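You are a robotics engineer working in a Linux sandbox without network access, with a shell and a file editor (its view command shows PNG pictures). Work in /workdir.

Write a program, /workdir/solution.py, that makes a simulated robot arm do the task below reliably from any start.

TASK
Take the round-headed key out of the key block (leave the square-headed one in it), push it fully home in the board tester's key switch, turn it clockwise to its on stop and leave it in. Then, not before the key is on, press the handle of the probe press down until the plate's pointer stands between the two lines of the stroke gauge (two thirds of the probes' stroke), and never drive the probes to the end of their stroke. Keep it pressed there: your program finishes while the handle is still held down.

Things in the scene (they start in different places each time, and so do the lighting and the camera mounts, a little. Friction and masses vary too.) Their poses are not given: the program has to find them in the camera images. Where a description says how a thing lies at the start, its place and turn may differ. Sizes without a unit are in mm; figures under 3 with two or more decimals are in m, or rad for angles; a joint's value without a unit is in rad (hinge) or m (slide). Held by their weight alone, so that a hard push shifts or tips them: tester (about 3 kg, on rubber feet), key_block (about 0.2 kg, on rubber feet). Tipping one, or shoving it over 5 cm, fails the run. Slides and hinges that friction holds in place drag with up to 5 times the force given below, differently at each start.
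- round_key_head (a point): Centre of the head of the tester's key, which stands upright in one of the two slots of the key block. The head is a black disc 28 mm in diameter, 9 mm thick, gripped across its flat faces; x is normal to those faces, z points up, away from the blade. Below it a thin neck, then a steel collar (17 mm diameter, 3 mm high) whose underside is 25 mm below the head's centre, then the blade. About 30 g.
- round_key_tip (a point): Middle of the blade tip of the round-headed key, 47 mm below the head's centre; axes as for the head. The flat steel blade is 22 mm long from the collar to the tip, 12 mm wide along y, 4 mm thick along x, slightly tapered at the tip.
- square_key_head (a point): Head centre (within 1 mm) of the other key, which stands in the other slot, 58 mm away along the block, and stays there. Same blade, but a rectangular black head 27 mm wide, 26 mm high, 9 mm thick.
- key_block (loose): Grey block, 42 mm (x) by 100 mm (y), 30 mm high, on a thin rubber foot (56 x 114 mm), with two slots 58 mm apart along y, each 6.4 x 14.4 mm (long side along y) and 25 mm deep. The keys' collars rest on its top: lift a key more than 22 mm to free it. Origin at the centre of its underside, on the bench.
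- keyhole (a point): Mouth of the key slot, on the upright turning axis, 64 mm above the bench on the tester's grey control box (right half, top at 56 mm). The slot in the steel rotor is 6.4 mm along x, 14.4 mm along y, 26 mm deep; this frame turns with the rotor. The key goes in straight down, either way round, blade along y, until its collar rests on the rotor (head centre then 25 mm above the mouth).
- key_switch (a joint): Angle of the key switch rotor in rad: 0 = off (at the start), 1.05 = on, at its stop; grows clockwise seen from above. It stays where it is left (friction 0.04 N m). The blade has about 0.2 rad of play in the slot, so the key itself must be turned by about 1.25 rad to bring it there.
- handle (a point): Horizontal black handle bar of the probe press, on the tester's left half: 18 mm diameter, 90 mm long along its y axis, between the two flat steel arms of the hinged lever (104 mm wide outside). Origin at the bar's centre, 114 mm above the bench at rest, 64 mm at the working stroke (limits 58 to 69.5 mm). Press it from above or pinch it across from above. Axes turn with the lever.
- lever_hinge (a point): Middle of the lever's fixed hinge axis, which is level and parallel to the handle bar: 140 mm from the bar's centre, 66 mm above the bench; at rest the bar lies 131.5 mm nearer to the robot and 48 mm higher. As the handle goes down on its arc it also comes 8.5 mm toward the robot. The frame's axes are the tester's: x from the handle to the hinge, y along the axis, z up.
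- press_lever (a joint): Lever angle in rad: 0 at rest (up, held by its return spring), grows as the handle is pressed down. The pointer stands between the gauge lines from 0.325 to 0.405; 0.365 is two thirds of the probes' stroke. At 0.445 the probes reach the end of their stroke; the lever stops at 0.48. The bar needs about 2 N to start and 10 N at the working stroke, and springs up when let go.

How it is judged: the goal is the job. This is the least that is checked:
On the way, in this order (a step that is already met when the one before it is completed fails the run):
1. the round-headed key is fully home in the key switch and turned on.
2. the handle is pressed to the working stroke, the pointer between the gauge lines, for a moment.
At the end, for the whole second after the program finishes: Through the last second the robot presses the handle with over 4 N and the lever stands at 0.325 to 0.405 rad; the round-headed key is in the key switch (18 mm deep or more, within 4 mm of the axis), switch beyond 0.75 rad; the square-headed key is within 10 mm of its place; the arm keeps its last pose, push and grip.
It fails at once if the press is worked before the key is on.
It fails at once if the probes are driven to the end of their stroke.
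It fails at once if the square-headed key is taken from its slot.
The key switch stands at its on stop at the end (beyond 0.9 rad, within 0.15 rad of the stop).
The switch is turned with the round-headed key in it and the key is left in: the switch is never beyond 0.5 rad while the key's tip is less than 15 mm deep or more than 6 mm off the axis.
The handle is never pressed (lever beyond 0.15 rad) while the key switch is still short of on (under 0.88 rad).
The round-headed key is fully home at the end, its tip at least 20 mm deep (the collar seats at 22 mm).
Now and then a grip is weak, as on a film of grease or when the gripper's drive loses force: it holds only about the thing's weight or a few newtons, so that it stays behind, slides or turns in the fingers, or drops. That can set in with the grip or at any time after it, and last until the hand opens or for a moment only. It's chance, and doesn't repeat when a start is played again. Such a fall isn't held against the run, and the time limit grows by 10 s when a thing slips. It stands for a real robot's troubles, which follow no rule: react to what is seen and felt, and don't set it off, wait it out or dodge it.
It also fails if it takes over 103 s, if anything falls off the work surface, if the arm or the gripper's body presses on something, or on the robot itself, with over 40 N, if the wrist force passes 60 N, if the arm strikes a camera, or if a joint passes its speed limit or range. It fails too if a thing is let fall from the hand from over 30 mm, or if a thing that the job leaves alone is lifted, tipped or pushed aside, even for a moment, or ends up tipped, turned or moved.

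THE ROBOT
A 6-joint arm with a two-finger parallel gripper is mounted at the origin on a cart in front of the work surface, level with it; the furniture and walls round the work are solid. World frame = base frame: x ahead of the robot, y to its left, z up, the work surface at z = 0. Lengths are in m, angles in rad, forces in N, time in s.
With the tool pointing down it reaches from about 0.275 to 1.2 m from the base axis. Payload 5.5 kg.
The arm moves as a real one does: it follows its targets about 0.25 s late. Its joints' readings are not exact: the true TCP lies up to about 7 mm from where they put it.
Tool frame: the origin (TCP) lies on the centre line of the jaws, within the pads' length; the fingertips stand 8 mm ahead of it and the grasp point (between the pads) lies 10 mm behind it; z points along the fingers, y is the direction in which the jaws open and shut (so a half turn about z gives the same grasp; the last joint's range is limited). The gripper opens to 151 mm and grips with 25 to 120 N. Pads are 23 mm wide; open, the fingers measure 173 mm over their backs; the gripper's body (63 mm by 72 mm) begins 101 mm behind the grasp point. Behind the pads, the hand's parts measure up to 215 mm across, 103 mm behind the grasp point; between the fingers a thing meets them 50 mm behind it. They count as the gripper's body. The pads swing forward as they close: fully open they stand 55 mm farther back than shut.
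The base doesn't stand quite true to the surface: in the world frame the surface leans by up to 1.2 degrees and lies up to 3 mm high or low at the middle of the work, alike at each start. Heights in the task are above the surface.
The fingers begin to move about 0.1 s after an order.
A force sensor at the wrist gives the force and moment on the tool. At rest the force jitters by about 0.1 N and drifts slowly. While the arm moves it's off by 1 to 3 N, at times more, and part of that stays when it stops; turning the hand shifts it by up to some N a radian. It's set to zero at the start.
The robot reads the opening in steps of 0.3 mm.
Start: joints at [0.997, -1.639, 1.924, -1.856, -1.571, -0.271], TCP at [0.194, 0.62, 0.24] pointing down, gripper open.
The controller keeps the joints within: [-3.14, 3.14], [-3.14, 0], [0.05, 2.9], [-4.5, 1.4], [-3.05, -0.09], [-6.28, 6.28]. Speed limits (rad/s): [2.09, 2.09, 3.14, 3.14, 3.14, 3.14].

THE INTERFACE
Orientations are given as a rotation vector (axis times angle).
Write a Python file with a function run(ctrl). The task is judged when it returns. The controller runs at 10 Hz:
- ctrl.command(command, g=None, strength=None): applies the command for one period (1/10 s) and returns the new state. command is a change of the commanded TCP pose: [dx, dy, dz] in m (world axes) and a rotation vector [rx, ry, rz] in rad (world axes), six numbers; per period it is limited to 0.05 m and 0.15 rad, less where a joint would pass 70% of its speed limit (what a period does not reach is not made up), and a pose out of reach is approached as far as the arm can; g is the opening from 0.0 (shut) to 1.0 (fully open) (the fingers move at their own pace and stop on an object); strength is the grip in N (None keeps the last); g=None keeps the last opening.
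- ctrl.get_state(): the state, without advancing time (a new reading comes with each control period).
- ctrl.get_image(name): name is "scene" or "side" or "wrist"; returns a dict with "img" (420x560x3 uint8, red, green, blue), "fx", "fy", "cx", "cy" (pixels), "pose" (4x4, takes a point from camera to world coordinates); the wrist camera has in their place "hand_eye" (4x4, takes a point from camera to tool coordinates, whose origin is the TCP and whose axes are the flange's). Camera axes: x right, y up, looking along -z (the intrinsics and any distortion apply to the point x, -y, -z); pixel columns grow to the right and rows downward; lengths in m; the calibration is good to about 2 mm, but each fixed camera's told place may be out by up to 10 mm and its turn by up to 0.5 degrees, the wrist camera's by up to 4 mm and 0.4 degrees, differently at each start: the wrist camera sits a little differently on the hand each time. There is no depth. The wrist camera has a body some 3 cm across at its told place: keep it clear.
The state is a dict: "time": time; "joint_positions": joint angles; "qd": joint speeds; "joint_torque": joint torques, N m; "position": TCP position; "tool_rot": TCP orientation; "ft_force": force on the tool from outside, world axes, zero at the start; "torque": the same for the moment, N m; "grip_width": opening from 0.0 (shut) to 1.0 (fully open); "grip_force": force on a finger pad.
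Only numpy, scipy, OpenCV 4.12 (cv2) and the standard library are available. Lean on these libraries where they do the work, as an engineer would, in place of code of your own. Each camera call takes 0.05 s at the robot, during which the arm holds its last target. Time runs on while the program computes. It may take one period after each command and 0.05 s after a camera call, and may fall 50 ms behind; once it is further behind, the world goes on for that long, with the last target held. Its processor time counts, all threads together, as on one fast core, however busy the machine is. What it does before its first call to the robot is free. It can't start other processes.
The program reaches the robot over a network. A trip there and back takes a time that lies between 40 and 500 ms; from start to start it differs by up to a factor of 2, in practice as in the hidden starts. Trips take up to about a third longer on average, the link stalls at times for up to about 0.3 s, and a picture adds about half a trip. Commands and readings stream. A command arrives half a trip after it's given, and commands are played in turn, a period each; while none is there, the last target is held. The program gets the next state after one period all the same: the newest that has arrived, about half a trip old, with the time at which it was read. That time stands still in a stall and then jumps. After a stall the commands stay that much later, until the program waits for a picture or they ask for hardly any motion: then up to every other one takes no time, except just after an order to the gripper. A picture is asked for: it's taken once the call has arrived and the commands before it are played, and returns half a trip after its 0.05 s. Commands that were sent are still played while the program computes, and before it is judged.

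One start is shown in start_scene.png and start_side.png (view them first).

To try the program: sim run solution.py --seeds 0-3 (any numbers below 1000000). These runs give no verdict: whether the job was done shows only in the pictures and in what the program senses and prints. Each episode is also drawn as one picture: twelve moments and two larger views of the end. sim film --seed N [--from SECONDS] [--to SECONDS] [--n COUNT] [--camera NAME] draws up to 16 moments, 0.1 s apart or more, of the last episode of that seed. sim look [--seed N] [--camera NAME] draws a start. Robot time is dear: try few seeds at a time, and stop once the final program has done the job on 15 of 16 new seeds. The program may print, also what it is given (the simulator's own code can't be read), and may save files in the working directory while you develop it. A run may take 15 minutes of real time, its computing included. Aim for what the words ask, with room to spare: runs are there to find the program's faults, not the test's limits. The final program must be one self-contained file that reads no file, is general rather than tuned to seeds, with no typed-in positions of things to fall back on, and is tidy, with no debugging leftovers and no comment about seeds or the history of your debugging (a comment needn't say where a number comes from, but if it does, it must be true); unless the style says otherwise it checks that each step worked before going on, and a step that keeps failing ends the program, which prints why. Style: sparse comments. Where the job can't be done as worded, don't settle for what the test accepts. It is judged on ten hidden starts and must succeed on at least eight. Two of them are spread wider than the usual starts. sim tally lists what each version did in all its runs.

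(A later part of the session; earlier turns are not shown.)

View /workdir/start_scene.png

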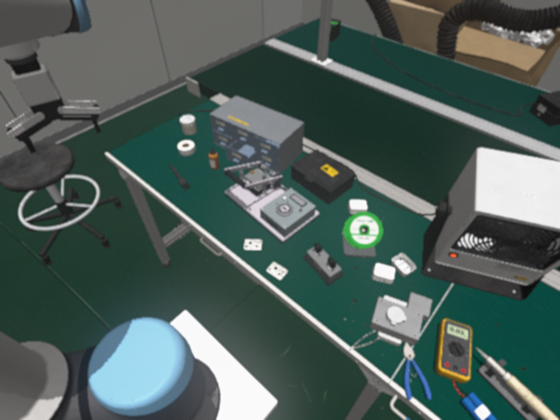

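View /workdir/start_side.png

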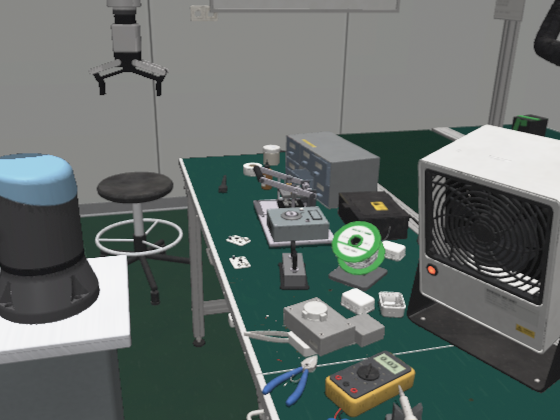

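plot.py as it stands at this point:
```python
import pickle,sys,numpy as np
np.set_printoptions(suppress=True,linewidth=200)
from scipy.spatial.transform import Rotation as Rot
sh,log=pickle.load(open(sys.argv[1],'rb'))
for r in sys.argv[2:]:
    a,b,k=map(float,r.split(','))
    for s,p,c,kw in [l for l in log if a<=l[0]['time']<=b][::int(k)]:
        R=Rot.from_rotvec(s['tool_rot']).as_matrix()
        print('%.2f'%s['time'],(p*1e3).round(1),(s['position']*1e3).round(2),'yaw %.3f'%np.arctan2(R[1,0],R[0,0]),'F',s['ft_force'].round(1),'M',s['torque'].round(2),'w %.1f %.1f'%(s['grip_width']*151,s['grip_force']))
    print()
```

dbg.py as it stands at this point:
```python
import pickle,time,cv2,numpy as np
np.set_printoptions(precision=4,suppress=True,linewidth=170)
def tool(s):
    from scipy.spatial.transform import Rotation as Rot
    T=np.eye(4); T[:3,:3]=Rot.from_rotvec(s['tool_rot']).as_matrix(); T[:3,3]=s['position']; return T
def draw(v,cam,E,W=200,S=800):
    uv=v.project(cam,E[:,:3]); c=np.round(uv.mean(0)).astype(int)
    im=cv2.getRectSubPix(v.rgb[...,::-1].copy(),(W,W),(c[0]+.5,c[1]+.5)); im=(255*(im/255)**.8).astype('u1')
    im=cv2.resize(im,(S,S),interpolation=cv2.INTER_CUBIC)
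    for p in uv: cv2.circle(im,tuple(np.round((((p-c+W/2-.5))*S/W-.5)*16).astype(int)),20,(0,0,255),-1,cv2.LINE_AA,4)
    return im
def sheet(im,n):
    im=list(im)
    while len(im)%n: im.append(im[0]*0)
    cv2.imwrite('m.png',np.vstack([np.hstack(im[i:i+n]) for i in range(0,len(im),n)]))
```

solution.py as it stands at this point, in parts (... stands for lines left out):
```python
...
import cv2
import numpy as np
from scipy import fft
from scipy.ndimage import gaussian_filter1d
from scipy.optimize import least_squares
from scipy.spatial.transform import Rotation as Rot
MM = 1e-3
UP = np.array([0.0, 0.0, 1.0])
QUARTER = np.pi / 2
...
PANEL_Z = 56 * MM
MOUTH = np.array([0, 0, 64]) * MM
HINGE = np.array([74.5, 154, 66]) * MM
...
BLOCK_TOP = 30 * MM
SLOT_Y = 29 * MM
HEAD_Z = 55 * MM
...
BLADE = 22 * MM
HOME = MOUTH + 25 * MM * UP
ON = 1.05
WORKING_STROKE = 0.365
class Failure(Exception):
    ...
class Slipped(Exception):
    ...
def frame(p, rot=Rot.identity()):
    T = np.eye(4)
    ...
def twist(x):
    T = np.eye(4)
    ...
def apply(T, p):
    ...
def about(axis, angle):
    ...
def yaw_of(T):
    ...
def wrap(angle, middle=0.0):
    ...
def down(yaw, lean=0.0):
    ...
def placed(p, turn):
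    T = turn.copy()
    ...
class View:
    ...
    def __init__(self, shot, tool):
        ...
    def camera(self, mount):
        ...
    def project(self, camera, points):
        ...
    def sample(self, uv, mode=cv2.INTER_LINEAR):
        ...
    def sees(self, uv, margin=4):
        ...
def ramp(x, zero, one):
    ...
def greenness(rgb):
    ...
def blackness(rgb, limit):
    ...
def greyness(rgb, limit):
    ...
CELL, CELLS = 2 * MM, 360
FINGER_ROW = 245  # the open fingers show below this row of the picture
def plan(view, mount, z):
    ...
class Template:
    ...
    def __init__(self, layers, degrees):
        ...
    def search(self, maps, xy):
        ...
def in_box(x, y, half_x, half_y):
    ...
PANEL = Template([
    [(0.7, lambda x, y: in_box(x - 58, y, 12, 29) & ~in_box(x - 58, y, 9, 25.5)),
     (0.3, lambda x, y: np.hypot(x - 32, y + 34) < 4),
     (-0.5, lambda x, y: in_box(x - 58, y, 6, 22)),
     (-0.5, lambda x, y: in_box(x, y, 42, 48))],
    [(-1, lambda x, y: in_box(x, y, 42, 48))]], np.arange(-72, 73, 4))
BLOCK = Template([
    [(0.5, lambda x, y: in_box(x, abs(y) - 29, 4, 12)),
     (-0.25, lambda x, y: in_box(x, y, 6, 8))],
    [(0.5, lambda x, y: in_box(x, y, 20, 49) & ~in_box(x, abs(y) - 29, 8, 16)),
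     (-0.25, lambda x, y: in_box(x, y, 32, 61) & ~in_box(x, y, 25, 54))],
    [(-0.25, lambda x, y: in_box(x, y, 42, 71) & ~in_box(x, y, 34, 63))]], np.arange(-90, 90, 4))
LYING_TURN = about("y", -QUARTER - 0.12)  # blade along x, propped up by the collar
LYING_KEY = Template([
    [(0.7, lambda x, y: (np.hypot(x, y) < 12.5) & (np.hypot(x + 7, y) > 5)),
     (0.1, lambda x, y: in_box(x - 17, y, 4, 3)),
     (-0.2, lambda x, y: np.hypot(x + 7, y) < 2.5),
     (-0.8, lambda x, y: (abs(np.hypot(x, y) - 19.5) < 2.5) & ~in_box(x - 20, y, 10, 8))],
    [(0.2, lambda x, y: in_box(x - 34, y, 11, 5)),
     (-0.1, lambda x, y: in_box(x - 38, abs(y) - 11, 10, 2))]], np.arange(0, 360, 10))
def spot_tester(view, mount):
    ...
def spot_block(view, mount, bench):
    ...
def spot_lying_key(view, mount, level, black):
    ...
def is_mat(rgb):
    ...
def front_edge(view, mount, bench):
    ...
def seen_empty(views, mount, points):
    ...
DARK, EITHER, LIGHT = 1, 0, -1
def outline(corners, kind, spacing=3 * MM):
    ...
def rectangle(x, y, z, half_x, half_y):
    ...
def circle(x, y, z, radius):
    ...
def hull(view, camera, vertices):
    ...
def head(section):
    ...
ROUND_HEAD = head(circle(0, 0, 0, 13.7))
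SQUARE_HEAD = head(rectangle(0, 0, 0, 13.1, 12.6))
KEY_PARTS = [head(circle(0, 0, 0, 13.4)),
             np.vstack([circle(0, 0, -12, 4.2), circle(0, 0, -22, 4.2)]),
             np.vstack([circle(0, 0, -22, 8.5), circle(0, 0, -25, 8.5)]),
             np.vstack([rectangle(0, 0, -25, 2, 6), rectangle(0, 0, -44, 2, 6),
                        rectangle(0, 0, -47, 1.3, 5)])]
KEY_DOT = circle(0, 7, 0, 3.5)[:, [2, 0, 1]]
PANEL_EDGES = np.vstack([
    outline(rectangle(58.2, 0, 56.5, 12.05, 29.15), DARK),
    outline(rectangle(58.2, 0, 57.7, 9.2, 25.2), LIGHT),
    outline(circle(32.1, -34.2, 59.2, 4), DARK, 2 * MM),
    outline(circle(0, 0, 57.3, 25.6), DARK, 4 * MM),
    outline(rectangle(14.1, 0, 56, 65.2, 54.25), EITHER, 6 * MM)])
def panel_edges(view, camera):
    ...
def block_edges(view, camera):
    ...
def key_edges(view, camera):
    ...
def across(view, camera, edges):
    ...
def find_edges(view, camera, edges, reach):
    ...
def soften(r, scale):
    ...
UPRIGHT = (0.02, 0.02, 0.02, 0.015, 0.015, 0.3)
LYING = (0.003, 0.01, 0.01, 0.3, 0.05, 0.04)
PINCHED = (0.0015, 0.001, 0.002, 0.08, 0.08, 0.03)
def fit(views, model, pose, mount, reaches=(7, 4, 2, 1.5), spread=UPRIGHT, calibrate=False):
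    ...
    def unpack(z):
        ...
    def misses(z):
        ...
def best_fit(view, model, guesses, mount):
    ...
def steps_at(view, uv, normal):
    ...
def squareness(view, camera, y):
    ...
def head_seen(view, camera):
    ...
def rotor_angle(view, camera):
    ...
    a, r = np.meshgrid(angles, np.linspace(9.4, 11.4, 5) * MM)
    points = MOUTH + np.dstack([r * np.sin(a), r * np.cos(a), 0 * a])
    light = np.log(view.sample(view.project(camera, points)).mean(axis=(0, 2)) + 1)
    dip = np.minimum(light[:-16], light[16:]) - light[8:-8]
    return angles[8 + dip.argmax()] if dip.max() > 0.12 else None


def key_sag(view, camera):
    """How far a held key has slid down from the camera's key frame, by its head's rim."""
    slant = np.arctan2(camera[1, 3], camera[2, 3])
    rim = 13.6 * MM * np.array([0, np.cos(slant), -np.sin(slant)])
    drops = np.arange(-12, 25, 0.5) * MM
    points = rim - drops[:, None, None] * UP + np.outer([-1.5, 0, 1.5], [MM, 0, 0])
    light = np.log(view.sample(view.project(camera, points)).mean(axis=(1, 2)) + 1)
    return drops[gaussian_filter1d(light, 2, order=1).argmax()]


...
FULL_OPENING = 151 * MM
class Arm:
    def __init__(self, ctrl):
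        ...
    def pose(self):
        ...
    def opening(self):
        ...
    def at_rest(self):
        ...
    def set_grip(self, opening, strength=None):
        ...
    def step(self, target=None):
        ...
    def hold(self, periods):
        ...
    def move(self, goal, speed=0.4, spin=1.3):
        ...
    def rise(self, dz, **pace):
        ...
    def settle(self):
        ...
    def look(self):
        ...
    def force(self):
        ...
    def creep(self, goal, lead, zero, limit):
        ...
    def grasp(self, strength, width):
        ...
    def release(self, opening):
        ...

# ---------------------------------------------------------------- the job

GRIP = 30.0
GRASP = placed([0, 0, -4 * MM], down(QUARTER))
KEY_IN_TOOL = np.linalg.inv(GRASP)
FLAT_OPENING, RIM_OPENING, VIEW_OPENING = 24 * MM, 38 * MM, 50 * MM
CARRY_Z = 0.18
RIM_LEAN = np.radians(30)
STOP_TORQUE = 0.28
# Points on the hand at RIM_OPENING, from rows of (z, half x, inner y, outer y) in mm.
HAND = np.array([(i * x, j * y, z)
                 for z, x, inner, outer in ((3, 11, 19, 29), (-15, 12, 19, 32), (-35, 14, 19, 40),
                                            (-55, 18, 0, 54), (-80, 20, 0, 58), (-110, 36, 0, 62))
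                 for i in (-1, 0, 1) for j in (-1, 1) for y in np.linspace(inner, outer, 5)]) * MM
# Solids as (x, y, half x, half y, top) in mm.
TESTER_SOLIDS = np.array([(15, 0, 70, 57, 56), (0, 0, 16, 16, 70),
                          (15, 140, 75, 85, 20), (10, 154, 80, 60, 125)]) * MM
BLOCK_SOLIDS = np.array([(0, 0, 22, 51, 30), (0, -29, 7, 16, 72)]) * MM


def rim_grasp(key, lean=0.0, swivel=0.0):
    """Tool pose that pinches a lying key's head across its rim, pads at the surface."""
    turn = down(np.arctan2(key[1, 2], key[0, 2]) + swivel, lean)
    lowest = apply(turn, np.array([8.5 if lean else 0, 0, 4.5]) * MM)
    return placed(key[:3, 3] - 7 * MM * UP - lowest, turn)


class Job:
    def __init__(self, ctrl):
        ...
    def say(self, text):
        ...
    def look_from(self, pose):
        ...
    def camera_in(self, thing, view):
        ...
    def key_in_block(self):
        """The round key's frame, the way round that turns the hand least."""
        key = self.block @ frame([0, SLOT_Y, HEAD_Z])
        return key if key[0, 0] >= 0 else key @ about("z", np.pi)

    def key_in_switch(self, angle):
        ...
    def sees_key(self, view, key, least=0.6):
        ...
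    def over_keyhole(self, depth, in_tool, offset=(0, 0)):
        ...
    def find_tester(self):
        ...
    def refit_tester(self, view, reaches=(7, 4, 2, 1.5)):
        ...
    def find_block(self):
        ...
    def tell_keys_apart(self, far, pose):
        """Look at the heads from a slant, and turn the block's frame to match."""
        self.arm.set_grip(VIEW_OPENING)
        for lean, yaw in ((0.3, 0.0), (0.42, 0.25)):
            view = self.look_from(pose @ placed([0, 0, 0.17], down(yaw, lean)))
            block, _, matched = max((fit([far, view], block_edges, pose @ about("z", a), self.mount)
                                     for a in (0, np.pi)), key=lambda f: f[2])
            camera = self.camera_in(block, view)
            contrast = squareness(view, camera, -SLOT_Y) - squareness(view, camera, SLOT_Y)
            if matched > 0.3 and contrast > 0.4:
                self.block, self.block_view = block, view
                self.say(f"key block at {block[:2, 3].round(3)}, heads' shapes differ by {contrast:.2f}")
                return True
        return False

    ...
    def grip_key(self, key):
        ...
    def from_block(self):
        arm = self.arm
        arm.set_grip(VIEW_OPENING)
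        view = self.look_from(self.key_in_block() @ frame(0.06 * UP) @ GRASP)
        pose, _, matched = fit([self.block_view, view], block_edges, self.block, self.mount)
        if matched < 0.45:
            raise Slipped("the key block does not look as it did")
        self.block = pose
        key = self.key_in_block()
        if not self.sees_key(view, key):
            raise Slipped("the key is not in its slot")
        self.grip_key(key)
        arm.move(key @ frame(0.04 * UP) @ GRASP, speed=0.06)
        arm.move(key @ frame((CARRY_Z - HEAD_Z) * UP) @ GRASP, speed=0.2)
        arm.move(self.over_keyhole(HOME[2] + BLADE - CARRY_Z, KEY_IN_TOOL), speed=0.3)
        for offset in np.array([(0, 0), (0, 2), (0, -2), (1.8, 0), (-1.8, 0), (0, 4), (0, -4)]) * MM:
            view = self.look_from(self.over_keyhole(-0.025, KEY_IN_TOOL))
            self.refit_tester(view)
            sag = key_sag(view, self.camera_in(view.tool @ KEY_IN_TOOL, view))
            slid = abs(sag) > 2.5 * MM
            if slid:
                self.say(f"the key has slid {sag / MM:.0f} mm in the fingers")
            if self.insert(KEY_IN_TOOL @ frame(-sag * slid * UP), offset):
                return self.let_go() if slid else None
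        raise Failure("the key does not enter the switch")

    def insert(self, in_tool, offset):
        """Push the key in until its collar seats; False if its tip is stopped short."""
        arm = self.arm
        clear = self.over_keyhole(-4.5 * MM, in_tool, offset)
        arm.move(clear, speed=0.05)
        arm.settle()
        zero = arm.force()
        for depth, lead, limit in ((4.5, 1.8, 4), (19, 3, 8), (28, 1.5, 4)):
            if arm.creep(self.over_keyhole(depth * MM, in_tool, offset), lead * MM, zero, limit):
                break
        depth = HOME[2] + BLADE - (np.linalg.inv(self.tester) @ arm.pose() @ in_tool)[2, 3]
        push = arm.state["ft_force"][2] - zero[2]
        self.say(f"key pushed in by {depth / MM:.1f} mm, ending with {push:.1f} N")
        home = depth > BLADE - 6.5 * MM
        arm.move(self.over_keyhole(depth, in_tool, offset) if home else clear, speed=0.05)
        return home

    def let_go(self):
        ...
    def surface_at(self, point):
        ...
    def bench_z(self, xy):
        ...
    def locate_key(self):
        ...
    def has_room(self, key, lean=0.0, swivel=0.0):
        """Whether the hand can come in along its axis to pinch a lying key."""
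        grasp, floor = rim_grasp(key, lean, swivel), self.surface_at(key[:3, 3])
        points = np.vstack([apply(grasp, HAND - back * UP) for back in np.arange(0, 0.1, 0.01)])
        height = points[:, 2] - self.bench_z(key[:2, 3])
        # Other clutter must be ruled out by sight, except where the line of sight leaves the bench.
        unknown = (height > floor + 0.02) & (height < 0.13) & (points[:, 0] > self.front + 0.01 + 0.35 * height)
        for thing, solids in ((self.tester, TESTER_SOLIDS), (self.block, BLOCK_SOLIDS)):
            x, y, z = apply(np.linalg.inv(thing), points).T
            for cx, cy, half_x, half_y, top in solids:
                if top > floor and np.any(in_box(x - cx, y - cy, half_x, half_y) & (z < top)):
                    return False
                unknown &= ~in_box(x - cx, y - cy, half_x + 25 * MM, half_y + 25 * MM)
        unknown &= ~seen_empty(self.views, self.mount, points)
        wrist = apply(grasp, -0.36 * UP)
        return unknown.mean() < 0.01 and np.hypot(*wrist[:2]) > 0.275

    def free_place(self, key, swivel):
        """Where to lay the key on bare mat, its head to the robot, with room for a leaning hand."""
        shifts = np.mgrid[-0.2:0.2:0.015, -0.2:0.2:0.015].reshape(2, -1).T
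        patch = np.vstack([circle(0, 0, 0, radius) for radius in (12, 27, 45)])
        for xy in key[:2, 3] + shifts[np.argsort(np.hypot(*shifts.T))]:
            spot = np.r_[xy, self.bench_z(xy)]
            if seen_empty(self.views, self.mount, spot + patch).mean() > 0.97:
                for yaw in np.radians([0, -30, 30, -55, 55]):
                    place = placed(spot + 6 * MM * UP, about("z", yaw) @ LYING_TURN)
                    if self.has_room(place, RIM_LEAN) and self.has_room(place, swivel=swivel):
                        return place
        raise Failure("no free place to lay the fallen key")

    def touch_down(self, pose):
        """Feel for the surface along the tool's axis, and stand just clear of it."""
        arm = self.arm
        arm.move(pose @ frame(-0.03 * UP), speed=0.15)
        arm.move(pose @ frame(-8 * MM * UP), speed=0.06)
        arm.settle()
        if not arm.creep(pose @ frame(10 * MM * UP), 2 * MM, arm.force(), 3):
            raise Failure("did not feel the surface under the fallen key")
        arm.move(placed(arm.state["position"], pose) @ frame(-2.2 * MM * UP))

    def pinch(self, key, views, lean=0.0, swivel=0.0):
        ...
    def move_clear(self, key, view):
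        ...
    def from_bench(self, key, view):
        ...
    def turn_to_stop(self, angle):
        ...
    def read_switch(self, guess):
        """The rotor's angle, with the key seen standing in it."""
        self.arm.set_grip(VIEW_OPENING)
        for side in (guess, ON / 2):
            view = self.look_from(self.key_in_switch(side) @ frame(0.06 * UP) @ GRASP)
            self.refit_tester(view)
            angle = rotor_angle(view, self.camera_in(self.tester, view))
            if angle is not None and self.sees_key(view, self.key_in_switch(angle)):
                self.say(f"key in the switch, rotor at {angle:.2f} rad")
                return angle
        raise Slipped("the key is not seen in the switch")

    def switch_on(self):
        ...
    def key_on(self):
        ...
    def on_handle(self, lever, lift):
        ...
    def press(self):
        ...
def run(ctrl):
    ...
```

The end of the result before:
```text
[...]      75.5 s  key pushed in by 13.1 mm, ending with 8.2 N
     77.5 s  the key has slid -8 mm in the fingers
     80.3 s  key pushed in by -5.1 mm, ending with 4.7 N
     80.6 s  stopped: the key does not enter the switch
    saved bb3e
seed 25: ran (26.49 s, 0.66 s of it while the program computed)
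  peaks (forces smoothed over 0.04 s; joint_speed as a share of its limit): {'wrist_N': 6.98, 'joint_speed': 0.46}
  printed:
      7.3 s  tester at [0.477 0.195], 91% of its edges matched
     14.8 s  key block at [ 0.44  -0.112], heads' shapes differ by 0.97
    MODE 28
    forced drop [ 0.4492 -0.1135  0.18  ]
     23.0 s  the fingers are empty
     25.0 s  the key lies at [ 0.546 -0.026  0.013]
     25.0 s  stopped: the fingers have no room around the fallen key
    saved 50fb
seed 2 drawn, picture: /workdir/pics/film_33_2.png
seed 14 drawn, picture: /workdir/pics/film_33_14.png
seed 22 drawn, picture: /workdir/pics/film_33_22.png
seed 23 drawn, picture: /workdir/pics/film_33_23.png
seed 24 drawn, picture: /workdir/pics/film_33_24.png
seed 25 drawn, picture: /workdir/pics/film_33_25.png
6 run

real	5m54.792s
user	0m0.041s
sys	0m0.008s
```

```bash
cd /workdir; python3 - <<'E'
import pickle,cv2,numpy as np
rows=[]
for t,idx in (('4b36',(6,7,8)),('50fb',(4,6,-1)),('2707',(6,7,9))):
    sh=pickle.load(open(f'd/r_{t}.pkl','rb'))[0]; print(t,len(sh))
    rows.append(np.hstack([sh[min(i,len(sh)-1)]['img'][...,::-1] for i in idx]))
cv2.imwrite('m.png',np.vstack(rows))
for t in ('2707','bb3e'):
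    log=pickle.load(open(f'd/r_{t}.pkl','rb'))[1]; print(t,[(round(s['time'],1),round(np.linalg.norm(s['ft_force']))) for s,*_ in log if np.linalg.norm(s['ft_force'])>25])
E
python3 plot.py d/r_2707.pkl 26,33,2
```

View /workdir/m.png

```text
4b36 11
50fb 7
2707 12
2707 [(29.0, 25), (29.1, 38), (29.2, 50), (29.3, 43)]
bb3e [(32.3, 29), (32.4, 35), (32.5, 39), (32.6, 28), (41.9, 33), (42.0, 37), (42.0, 28), (55.6, 34), (55.7, 44), (55.8, 48), (55.9, 47), (66.2, 27), (66.3, 29), (75.8, 27), (75.9, 33)]
26.02 [422.   -1.8  19.6] [421.69   0.43  23.39] yaw 1.707 F [-0.   0.4 -0.7] M [1.56 0.22 0.  ] w 38.0 0.0
26.21 [422.   -1.8  19.6] [421.84  -1.2   20.51] yaw 1.707 F [-0.6  0.2 -0.2] M [1.56 0.21 0.02] w 38.0 0.0
26.41 [422.   -1.8  19.6] [421.93  -1.64  19.76] yaw 1.707 F [-0.5  0.2 -0.1] M [1.56 0.2  0.02] w 38.0 0.0
26.61 [422.   -1.8  19.6] [421.96  -1.72  19.59] yaw 1.707 F [-0.6  0.2 -0. ] M [1.55 0.22 0.02] w 38.0 0.0
26.81 [422.   -2.   19.1] [421.98  -1.75  19.56] yaw 1.707 F [-0.6  0.3 -0.1] M [1.56 0.22 0.01] w 38.0 0.0
27.00 [422.1  -2.6  18.1] [421.98  -1.78  19.55] yaw 1.707 F [-0.8  0.2 -0.2] M [1.56 0.2  0.02] w 38.0 0.0
27.21 [422.1  -3.   17.4] [422.01  -2.04  19.1 ] yaw 1.707 F [-0.8  0.2 -0. ] M [1.56 0.21 0.02] w 38.0 0.0
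27.42 [422.2  -3.4  16.7] [422.08  -2.53  18.22] yaw 1.707 F [-0.7  0.2 -0.1] M [1.57 0.21 0.01] w 38.0 0.0
27.62 [422.3  -3.9  15.8] [422.11  -2.94  17.5 ] yaw 1.707 F [-0.7  0.3 -0.1] M [1.56 0.21 0.01] w 38.0 0.0
27.82 [422.3  -4.3  15.2] [422.19  -3.36  16.78] yaw 1.707 F [-0.5  0.5  0.3] M [1.55 0.22 0.01] w 38.0 0.0
28.01 [422.4  -4.7  14.4] [422.25  -3.77  16.04] yaw 1.707 F [-0.3  0.2 -0.3] M [1.55 0.2  0.01] w 38.0 0.0
28.21 [422.4  -5.1  13.6] [422.31  -4.19  15.32] yaw 1.707 F [-0.2  0.2 -0.3] M [1.56 0.2  0.01] w 38.0 0.0
28.41 [422.5  -5.5  12.9] [422.35  -4.62  14.55] yaw 1.707 F [-0.2  0.1 -0.4] M [1.56 0.2  0.03] w 38.0 0.0
28.61 [422.5  -6.   12.2] [422.42  -5.05  13.83] yaw 1.707 F [-0.2  0.2 -0.4] M [1.56 0.21 0.01] w 38.0 0.0
28.81 [422.6  -6.4  11.4] [422.55  -5.4   13.13] yaw 1.707 F [-1.3  2.5  2.6] M [ 1.81  0.41 -0.06] w 38.0 1.5
29.02 [422.6  -6.   12.1] [422.92  -5.68  12.62] yaw 1.707 F [-9.8 12.7 19.4] M [ 2.28  2.5  -1.11] w 38.0 9.7
29.22 [422.6  -4.5  14.8] [423.29  -5.88  12.28] yaw 1.707 F [-20.3  23.8  39.3] M [ 2.44  5.48 -2.64] w 38.0 19.7
29.41 [422.6  -4.5  14.8] [422.93  -5.54  12.72] yaw 1.707 F [-9.5  9.7 14.9] M [ 2.05  2.65 -1.2 ] w 38.0 7.5
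29.61 [422.6  -4.5  14.8] [422.97  -4.94  14.22] yaw 1.707 F [1.9 2.2 6.7] M [ 1.05 -0.67  0.45] w 25.4 26.2
29.82 [422.6  -4.5  14.8] [422.75  -4.58  14.68] yaw 1.707 F [ 0.6  0.1 -0. ] M [1.46 0.03 0.09] w 25.1 30.1
30.02 [422.1  -1.2  20.5] [422.65  -4.52  14.75] yaw 1.707 F [ 0.   0.1 -0.4] M [1.53 0.14 0.04] w 25.1 30.1
30.22 [421.    7.1  35. ] [422.47  -4.12  15.33] yaw 1.707 F [-0.3 -0.1 -0.8] M [1.62 0.21 0.01] w 25.1 30.1
30.41 [419.5  17.8  53.7] [422.05  -1.14  20.45] yaw 1.707 F [ 0.2  0.  -0.2] M [1.63 0.22 0.03] w 25.1 30.1
30.61 [418.1  28.6  72.5] [421.27   5.91  32.65] yaw 1.707 F [-0.4  0.6 -1.4] M [1.62 0.22 0.01] w 25.1 30.1
30.81 [416.9  36.8  86.9] [420.17  15.67  49.62] yaw 1.707 F [-1.5  0.1 -0.4] M [1.63 0.23 0.  ] w 25.1 30.1
31.01 [416.5  40.1  92.7] [418.86  25.92  67.56] yaw 1.707 F [-0.5 -1.2 -1.5] M [1.63 0.22 0.01] w 25.1 30.1
31.22 [416.5  40.1 115.3] [417.61  34.5   82.69] yaw 1.707 F [-0.5  0.8 -0. ] M [1.64 0.2  0.02] w 25.1 30.1
31.42 [416.5  40.1 157.4] [416.73  38.58  92.48] yaw 1.707 F [-1.   0.9 -0.7] M [1.72 0.23 0.  ] w 25.1 30.1
31.61 [416.5  40.1 180. ] [416.77  39.77 113.18] yaw 1.708 F [-0.5  0.4 -2.1] M [1.7  0.21 0.02] w 25.1 30.1
31.82 [416.5  40.1 180. ] [417.43  40.18 148.68] yaw 1.707 F [-0.3  0.4 -0.1] M [1.57 0.19 0.02] w 25.1 30.1
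32.01 [416.5  40.1 180. ] [417.2   40.19 170.72] yaw 1.707 F [-0.7  0.5  0.7] M [1.56 0.2  0.  ] w 25.1 30.1
32.57 [417.5  41.6 180.2] [416.47  40.09 179.82] yaw 1.707 F [-0.7  0.4 -0.5] M [1.63 0.21 0.02] w 25.1 30.1
32.77 [424.7  52.1 181.9] [416.47  40.14 179.91] yaw 1.708 F [-0.7  0.4 -0.4] M [1.63 0.21 0.01] w 25.1 30.1
32.97 [437.4  70.3 184.9] [417.98  42.33 180.22] yaw 1.728 F [-0.3 -0.4  0.2] M [1.6  0.26 0.01] w 25.1 30.1
```

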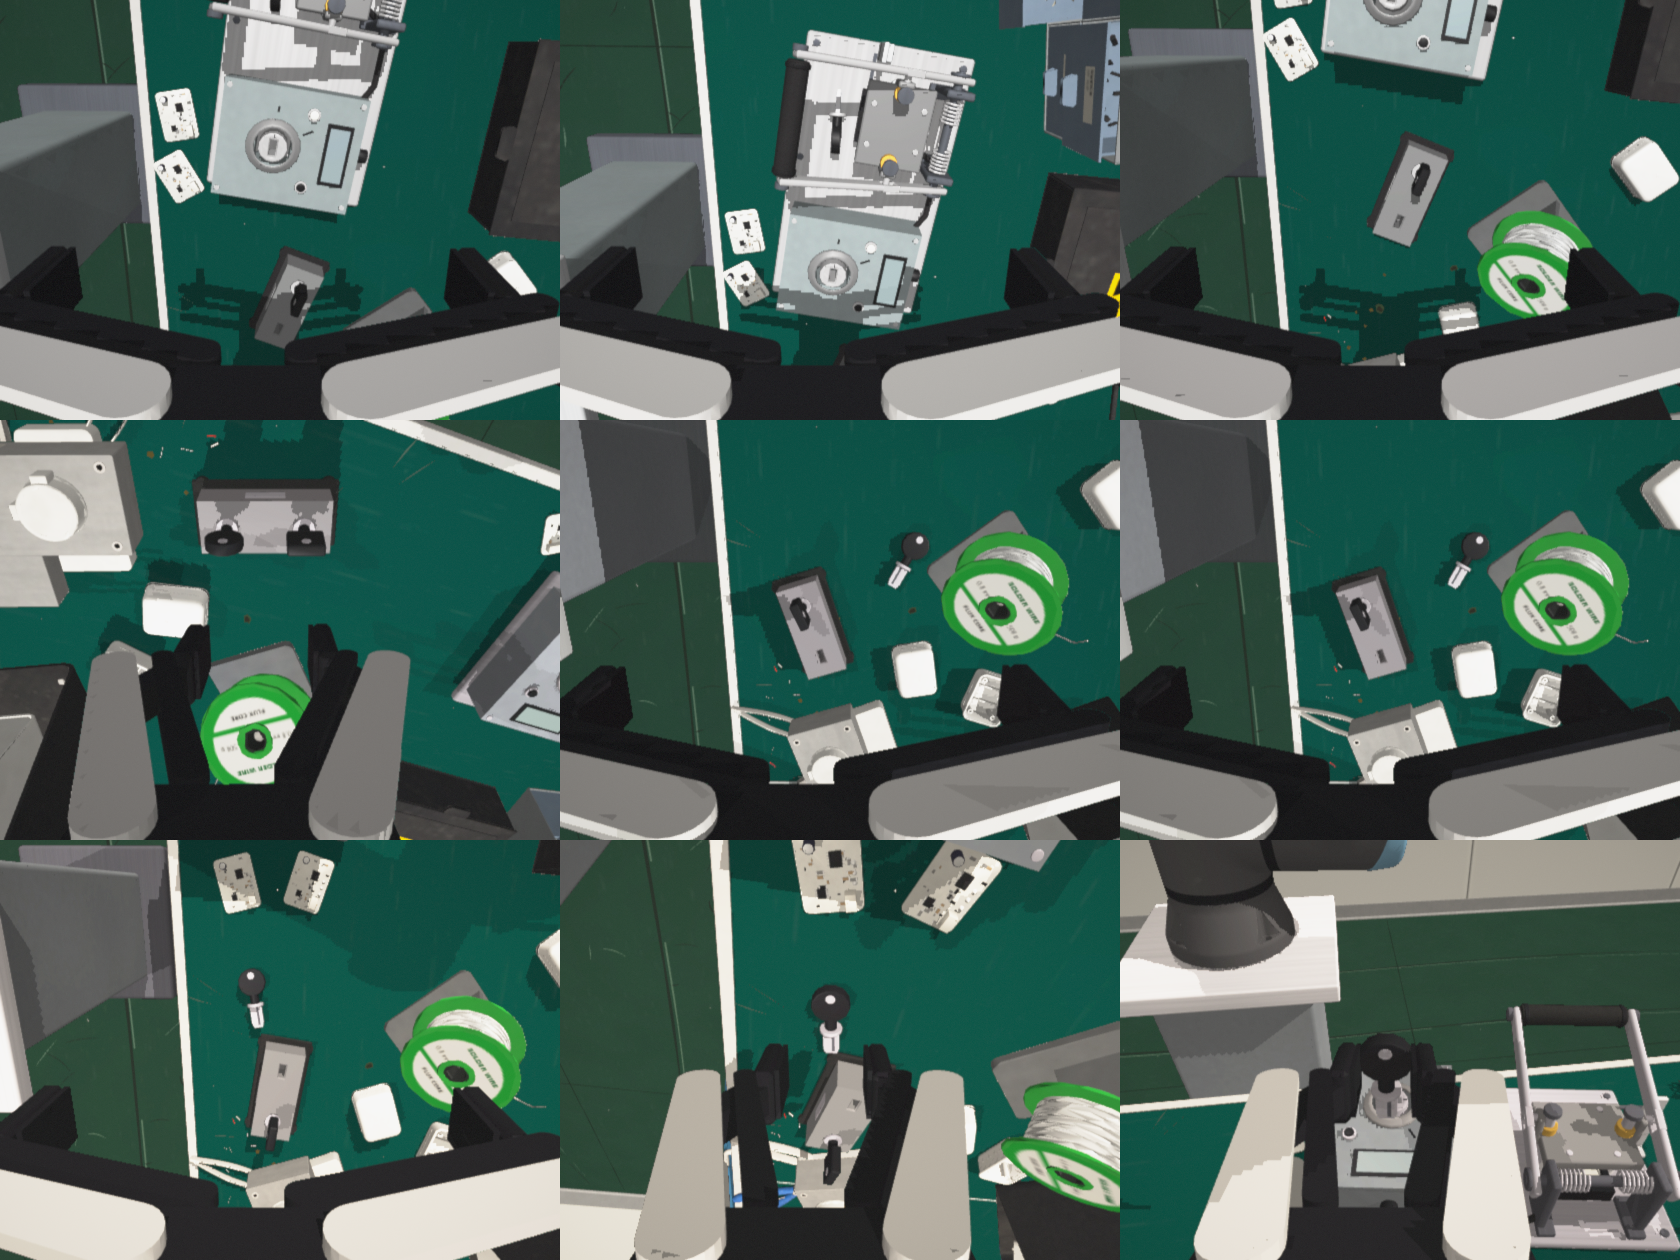

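```bash
cd /workdir; python3 - <<'E'
s=open('vis.py').read()
a=s.index('def key_sag')
s=s[:a]+'''def rim_shift(view, camera):
    """How far a held head's rim shows from its place, across the line of sight.

    A key that sits lower in the fingers or nearer the camera both read positive.
    """
    outward = np.array([0, camera[2, 3], -camera[1, 3]]) / np.hypot(*camera[1:3, 3])
    shifts = np.arange(-5, 9, 0.15) * MM
    points = (13.6 * MM + shifts[:, None, None]) * outward + np.outer([-1.5, 0, 1.5], [MM, 0, 0])
    light = np.log(view.sample(view.project(camera, points)).mean(axis=(1, 2)) + 1)
    return shifts[gaussian_filter1d(light, 2, order=1).argmax()]
'''
open('vis.py','w').write(s)
s=open('job.py').read()
s=s.replace('''        self.arm.set_grip(VIEW_OPENING)
        for lean, yaw in''','''        self.arm.set_grip(VIEW_OPENING)
        pose = facing_away(pose)
        for lean, yaw in''')
s=s.replace('''        """The round key's frame, the way round that turns the hand least."""
        key = self.block @ frame([0, SLOT_Y, HEAD_Z])
        return key if key[0, 0] >= 0 else key @ about("z", np.pi)
''','''        return facing_away(self.block @ frame([0, SLOT_Y, HEAD_Z]))
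''')
s=s.replace('''def rim_grasp''','''def facing_away(pose):
    """Of the two ways round, the one whose x points away from the robot."""
    return pose if pose[0, 0] >= 0 else pose @ about("z", np.pi)


def rim_grasp''',1)
a=s.index('        arm.move(key @ frame(0.04 * UP)'); b=s.index('    def insert(')
s=s[:a]+'''        height = self.carry_height(key)
        arm.move(key @ frame(0.04 * UP) @ GRASP, speed=0.06)
        arm.move(key @ frame((height - HEAD_Z) * UP) @ GRASP, speed=0.15)
        arm.move(self.over_keyhole(HOME[2] + BLADE - height, KEY_IN_TOOL), speed=0.3)
        aside = None
        for offset in np.array([(0, 0), (0, 2), (0, -2), (1.8, 0), (-1.8, 0), (0, 4), (0, -4)]) * MM:
            view = self.look_from(self.over_keyhole(HOME[2] + BLADE - LOW_CARRY, KEY_IN_TOOL))
            self.refit_tester(view)
            camera = self.camera_in(view.tool @ KEY_IN_TOOL, view)
            shift, slant = rim_shift(view, camera), np.arctan2(*camera[1:3, 3])
            if aside is None:  # until it is pushed, a key can only have slid down
                aside = shift if shift < 1.1 * MM else 0.0
            sag = (shift - aside) / np.sin(slant)
            slid = abs(sag) > 2.5 * MM
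            if slid:
                self.say(f"the key has slid {sag / MM:.0f} mm down the fingers")
            if self.insert(KEY_IN_TOOL @ frame([0, aside / np.cos(slant), -sag]), offset):
                return self.let_go() if slid else None
        raise Failure("the key does not enter the switch")

    def carry_height(self, key):
        """Low, so that a slip does little harm, if the way to the switch was seen to be free."""
        way = np.linspace(key[:3, 3], self.key_in_switch(0)[:3, 3], 30)
        points = np.vstack([way + [dx, 0, dz] for dx in (-0.04, -0.02, 0, 0.02, 0.04) for dz in (0.03, 0.06)])
        return LOW_CARRY if self.unseen(points).mean() < 0.02 else HIGH_CARRY

    def unseen(self, points):
        """Which points may lie in clutter; near the tester, the block or the bench's edge none is assumed."""
        height = points[:, 2] - self.block[2, 3]
        unknown = (height < CLUTTER_Z) & (points[:, 0] > self.front + 0.01 + 0.35 * height)
        for thing, solids in ((self.tester, TESTER_SOLIDS), (self.block, BLOCK_SOLIDS)):
            x, y, _ = apply(np.linalg.inv(thing), points).T
            for cx, cy, half_x, half_y, _ in solids:
                unknown &= ~in_box(x - cx, y - cy, half_x + 25 * MM, half_y + 25 * MM)
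        return unknown & ~seen_empty(self.views, self.mount, points)

'''+s[b:]
a=s.index('        height = points[:, 2] - self.bench_z(key[:2, 3])'); b=s.index('    def free_place')
s=s[:a]+'''        for thing, solids in ((self.tester, TESTER_SOLIDS), (self.block, BLOCK_SOLIDS)):
            x, y, z = apply(np.linalg.inv(thing), points).T
            for cx, cy, half_x, half_y, top in solids:
                if top > floor and np.any(in_box(x - cx, y - cy, half_x, half_y) & (z < top)):
                    return False
        doubtful = self.unseen(points) & (points[:, 2] > key[2, 3] + 15 * MM)
        wrist = apply(grasp, -0.36 * UP)
        return doubtful.mean() < 0.01 and np.hypot(*wrist[:2]) > 0.275

'''+s[b:]
s=s.replace("CARRY_Z = 0.18\n","CLUTTER_Z, LOW_CARRY, HIGH_CARRY = 0.13, 0.137, 0.18\n").replace("CARRY_Z","HIGH_CARRY")
s=s.replace("(19, 3, 8)","(19, 2.4, 8)").replace("pose @ frame(10 * MM * UP), 2 * MM,","pose @ frame(10 * MM * UP), 1.2 * MM,").replace("pose @ frame(-8 * MM * UP)","pose @ frame(-7 * MM * UP)")
open('job.py','w').write(s)
E
cat vis.py arm.py job.py > solution.py
cat > t9.py <<'E'
exec(open('solution.py').read()); from dbg import *
import glob
class C:
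    def get_state(s): return dict(position=np.zeros(3),tool_rot=np.array([3.14,0,0]),time=0)
for f in sorted(glob.glob('d/r_*.pkl')):
    if f[4:8] in('aa02',): continue
    sh=pickle.load(open(f,'rb'))[0]; V=[View(c,tool(c['s'])) for c in sh]; j=Job(C()); j.say=lambda t:0
    V=[v for v,w in zip(V,V[1:]+[None]) if w is None or abs(v.tool-w.tool).max()>.004]
    it=iter(V); j.arm.look=lambda:next(it); j.arm.move=lambda p:0
    j.find_tester(); j.find_block(); v=j.look_from(0); j.block=fit([j.block_view,v],block_edges,j.block,j.mount)[0]
    o=''
    for v in it:
        p=(np.linalg.inv(j.tester)@v.tool)[:3,3]
        if np.hypot(*p[:2])<.01 and v.tool[2,2]<-.99 and .12<p[2]<.138: o+=' %.2f'%(rim_shift(v,j.camera_in(v.tool@KEY_IN_TOOL,v))/MM)
    print(f[4:8],j.key_in_block()[:2,3],j.tester[:2,3],j.carry_height(j.key_in_block()),o)
E
python3 t9.py
cat >> drop.py <<'E'
_hr=Job.has_room
def _room(j,key,lean=0.0,swivel=0.0):
    if lean and FORCE_MOVE and not hasattr(j,'moved'): j.moved=1; return False
    return _hr(j,key,lean,swivel)
Job.has_room=_room
E
(cat solution.py rec.py drop.py; echo "BATCH='c'; FORCE_MOVE=True; MODES=[(0,3,0),31,32,33]") > x.py; time sim run x.py --seeds 3,7,12,23
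```

```text
0faf [ 0.4846 -0.03  ] [0.4807 0.1852] 0.137 
2707 [ 0.4519 -0.0931] [0.4241 0.2014] 0.137 
296c [ 0.4608 -0.068 ] [0.4572 0.2272] 0.137  -0.50
3566 [ 0.4783 -0.021 ] [0.4748 0.2897] 0.137 
3a7b [0.5107 0.0715] [0.4837 0.2427] 0.137  -0.05
4b36 [ 0.4845 -0.0302] [0.4807 0.1853] 0.137 
50fb [ 0.4493 -0.1394] [0.4772 0.1949] 0.137 
59a9 [ 0.4225 -0.0599] [0.5438 0.1291] 0.137  -0.65
6026 [0.4361 0.007 ] [0.5007 0.1721] 0.137 
62ed [0.4226 0.0043] [0.4613 0.2394] 0.137  -0.20
70cc [ 0.4605 -0.0677] [0.4472 0.2193] 0.137  -0.05
768f [ 0.4382 -0.1482] [0.5116 0.2502] 0.137  0.10
78ea [ 0.5154 -0.1888] [0.5184 0.206 ] 0.137  0.10
7eaf [ 0.479  -0.1025] [0.4218 0.2918] 0.137  0.10
8530 [ 0.442  -0.1541] [0.4789 0.1325] 0.137  0.40
9c47 [ 0.5153 -0.1888] [0.5185 0.2063] 0.137 
9de6 [ 0.441  -0.0782] [0.4882 0.2148] 0.137  -0.80
ab38 [0.4362 0.007 ] [0.5007 0.1719] 0.137  0.10
bb3e [ 0.4906 -0.0446] [0.5052 0.1446] 0.137  -2.45
c71b [ 0.4082 -0.128 ] [0.4374 0.286 ] 0.137  3.85
d1c5 [0.569  0.0358] [0.4461 0.252 ] 0.137  0.40
d4c9 [ 0.4209 -0.0984] [0.5487 0.1281] 0.137  -0.65
da39 [ 0.501  -0.0874] [0.4457 0.2378] 0.137  0.25
da5a [0.4349 0.0225] [0.4474 0.2827] 0.137 
db79 [ 0.5005 -0.1408] [0.4171 0.259 ] 0.137 
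e03d [ 0.4777 -0.1272] [0.5119 0.2176] 0.137  -0.05
e801 [ 0.4373 -0.0465] [0.4295 0.245 ] 0.137  -0.05
fe94 [ 0.4606 -0.0677] [0.4473 0.2194] 0.137 
seed 3: ran (97.11 s, 1.33 s of it while the program computed)
  peaks (forces smoothed over 0.04 s; joint_speed as a share of its limit): {'wrist_N': 52.89, 'joint_speed': 0.58}
  printed:
      7.4 s  tester at [0.479 0.133], 85% of its edges matched
     11.8 s  key block at [ 0.449 -0.126], heads' shapes differ by 1.03
    MODE 31
    forced drop [0.4644 0.0314 0.1392]
     20.1 s  the fingers are empty
     22.2 s  the key lies at [0.462 0.003 0.014]
     22.2 s  moving it to [ 0.457 -0.002]
     72.3 s  key pushed in by 22.8 mm, ending with 5.3 N
     77.3 s  key in the switch, rotor at -0.02 rad
     84.4 s  key turned by 1.56 rad, ending with 0.32 N m
     87.3 s  key in the switch, rotor at 1.06 rad
     95.5 s  handle held 50.3 mm down with 9.8 N
    saved 7341
seed 7: ran (36.63 s, 2.79 s of it while the program computed)
  peaks (forces smoothed over 0.04 s; joint_speed as a share of its limit): {'wrist_N': 6.7, 'joint_speed': 0.4}
  printed:
      7.9 s  tester at [0.512 0.218], 97% of its edges matched
     13.2 s  key block at [ 0.468 -0.155], heads' shapes differ by 1.08
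    MODE 33
    forced drop [0.4933 0.0446 0.1385]
     22.4 s  the fingers are empty
     34.8 s  stopped: the key fell and is not in sight
    saved ba9f
seed 12: stopped at 103.01 s: out of time (103.01 s, 1.07 s of it while the program computed)
  peaks (forces smoothed over 0.04 s; joint_speed as a share of its limit): {'wrist_N': 54.34, 'joint_speed': 0.45}
  printed:
      7.7 s  tester at [0.422 0.292], 92% of its edges matched
     12.7 s  key block at [ 0.468 -0.13 ], heads' shapes differ by 1.10
    MODE 32
    forced drop [0.4532 0.0645 0.1403]
     21.7 s  the fingers are empty
     24.0 s  the key lies at [0.459 0.151 0.015]
     24.0 s  moving it to [0.469 0.116]
     68.6 s  key pushed in by 7.8 mm, ending with 9.5 N
     75.2 s  key pushed in by 7.8 mm, ending with 10.7 N
     81.8 s  key pushed in by 7.9 mm, ending with 10.5 N
     88.3 s  key pushed in by 7.7 mm, ending with 8.6 N
     94.7 s  key pushed in by 7.7 mm, ending with 8.1 N
    101.6 s  key pushed in by 8.0 mm, ending with 10.7 N
    saved 7cf8
seed 23: ran (49.41 s, 1.04 s of it while the program computed)
  peaks (forces smoothed over 0.04 s; joint_speed as a share of its limit): {'wrist_N': 13.58, 'joint_speed': 0.43}
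  printed:
      7.4 s  tester at [0.424 0.201], 87% of its edges matched
     11.8 s  key block at [ 0.449 -0.123], heads' shapes differ by 0.91
    MODE (0, 3, 0)
     31.5 s  key pushed in by 24.8 mm, ending with 4.6 N
     36.3 s  key turned by 1.48 rad, ending with 0.29 N m
     39.0 s  key in the switch, rotor at 1.04 rad
     47.9 s  handle held 50.2 mm down with 9.6 N
    saved 2707
seed 3 drawn, picture: /workdir/pics/film_37_3.png
seed 7 drawn, picture: /workdir/pics/film_37_7.png
seed 12 drawn, picture: /workdir/pics/film_37_12.png
seed 23 drawn, picture: /workdir/pics/film_37_23.png
4 run

real	4m11.470s
user	0m0.029s
sys	0m0.015s
```

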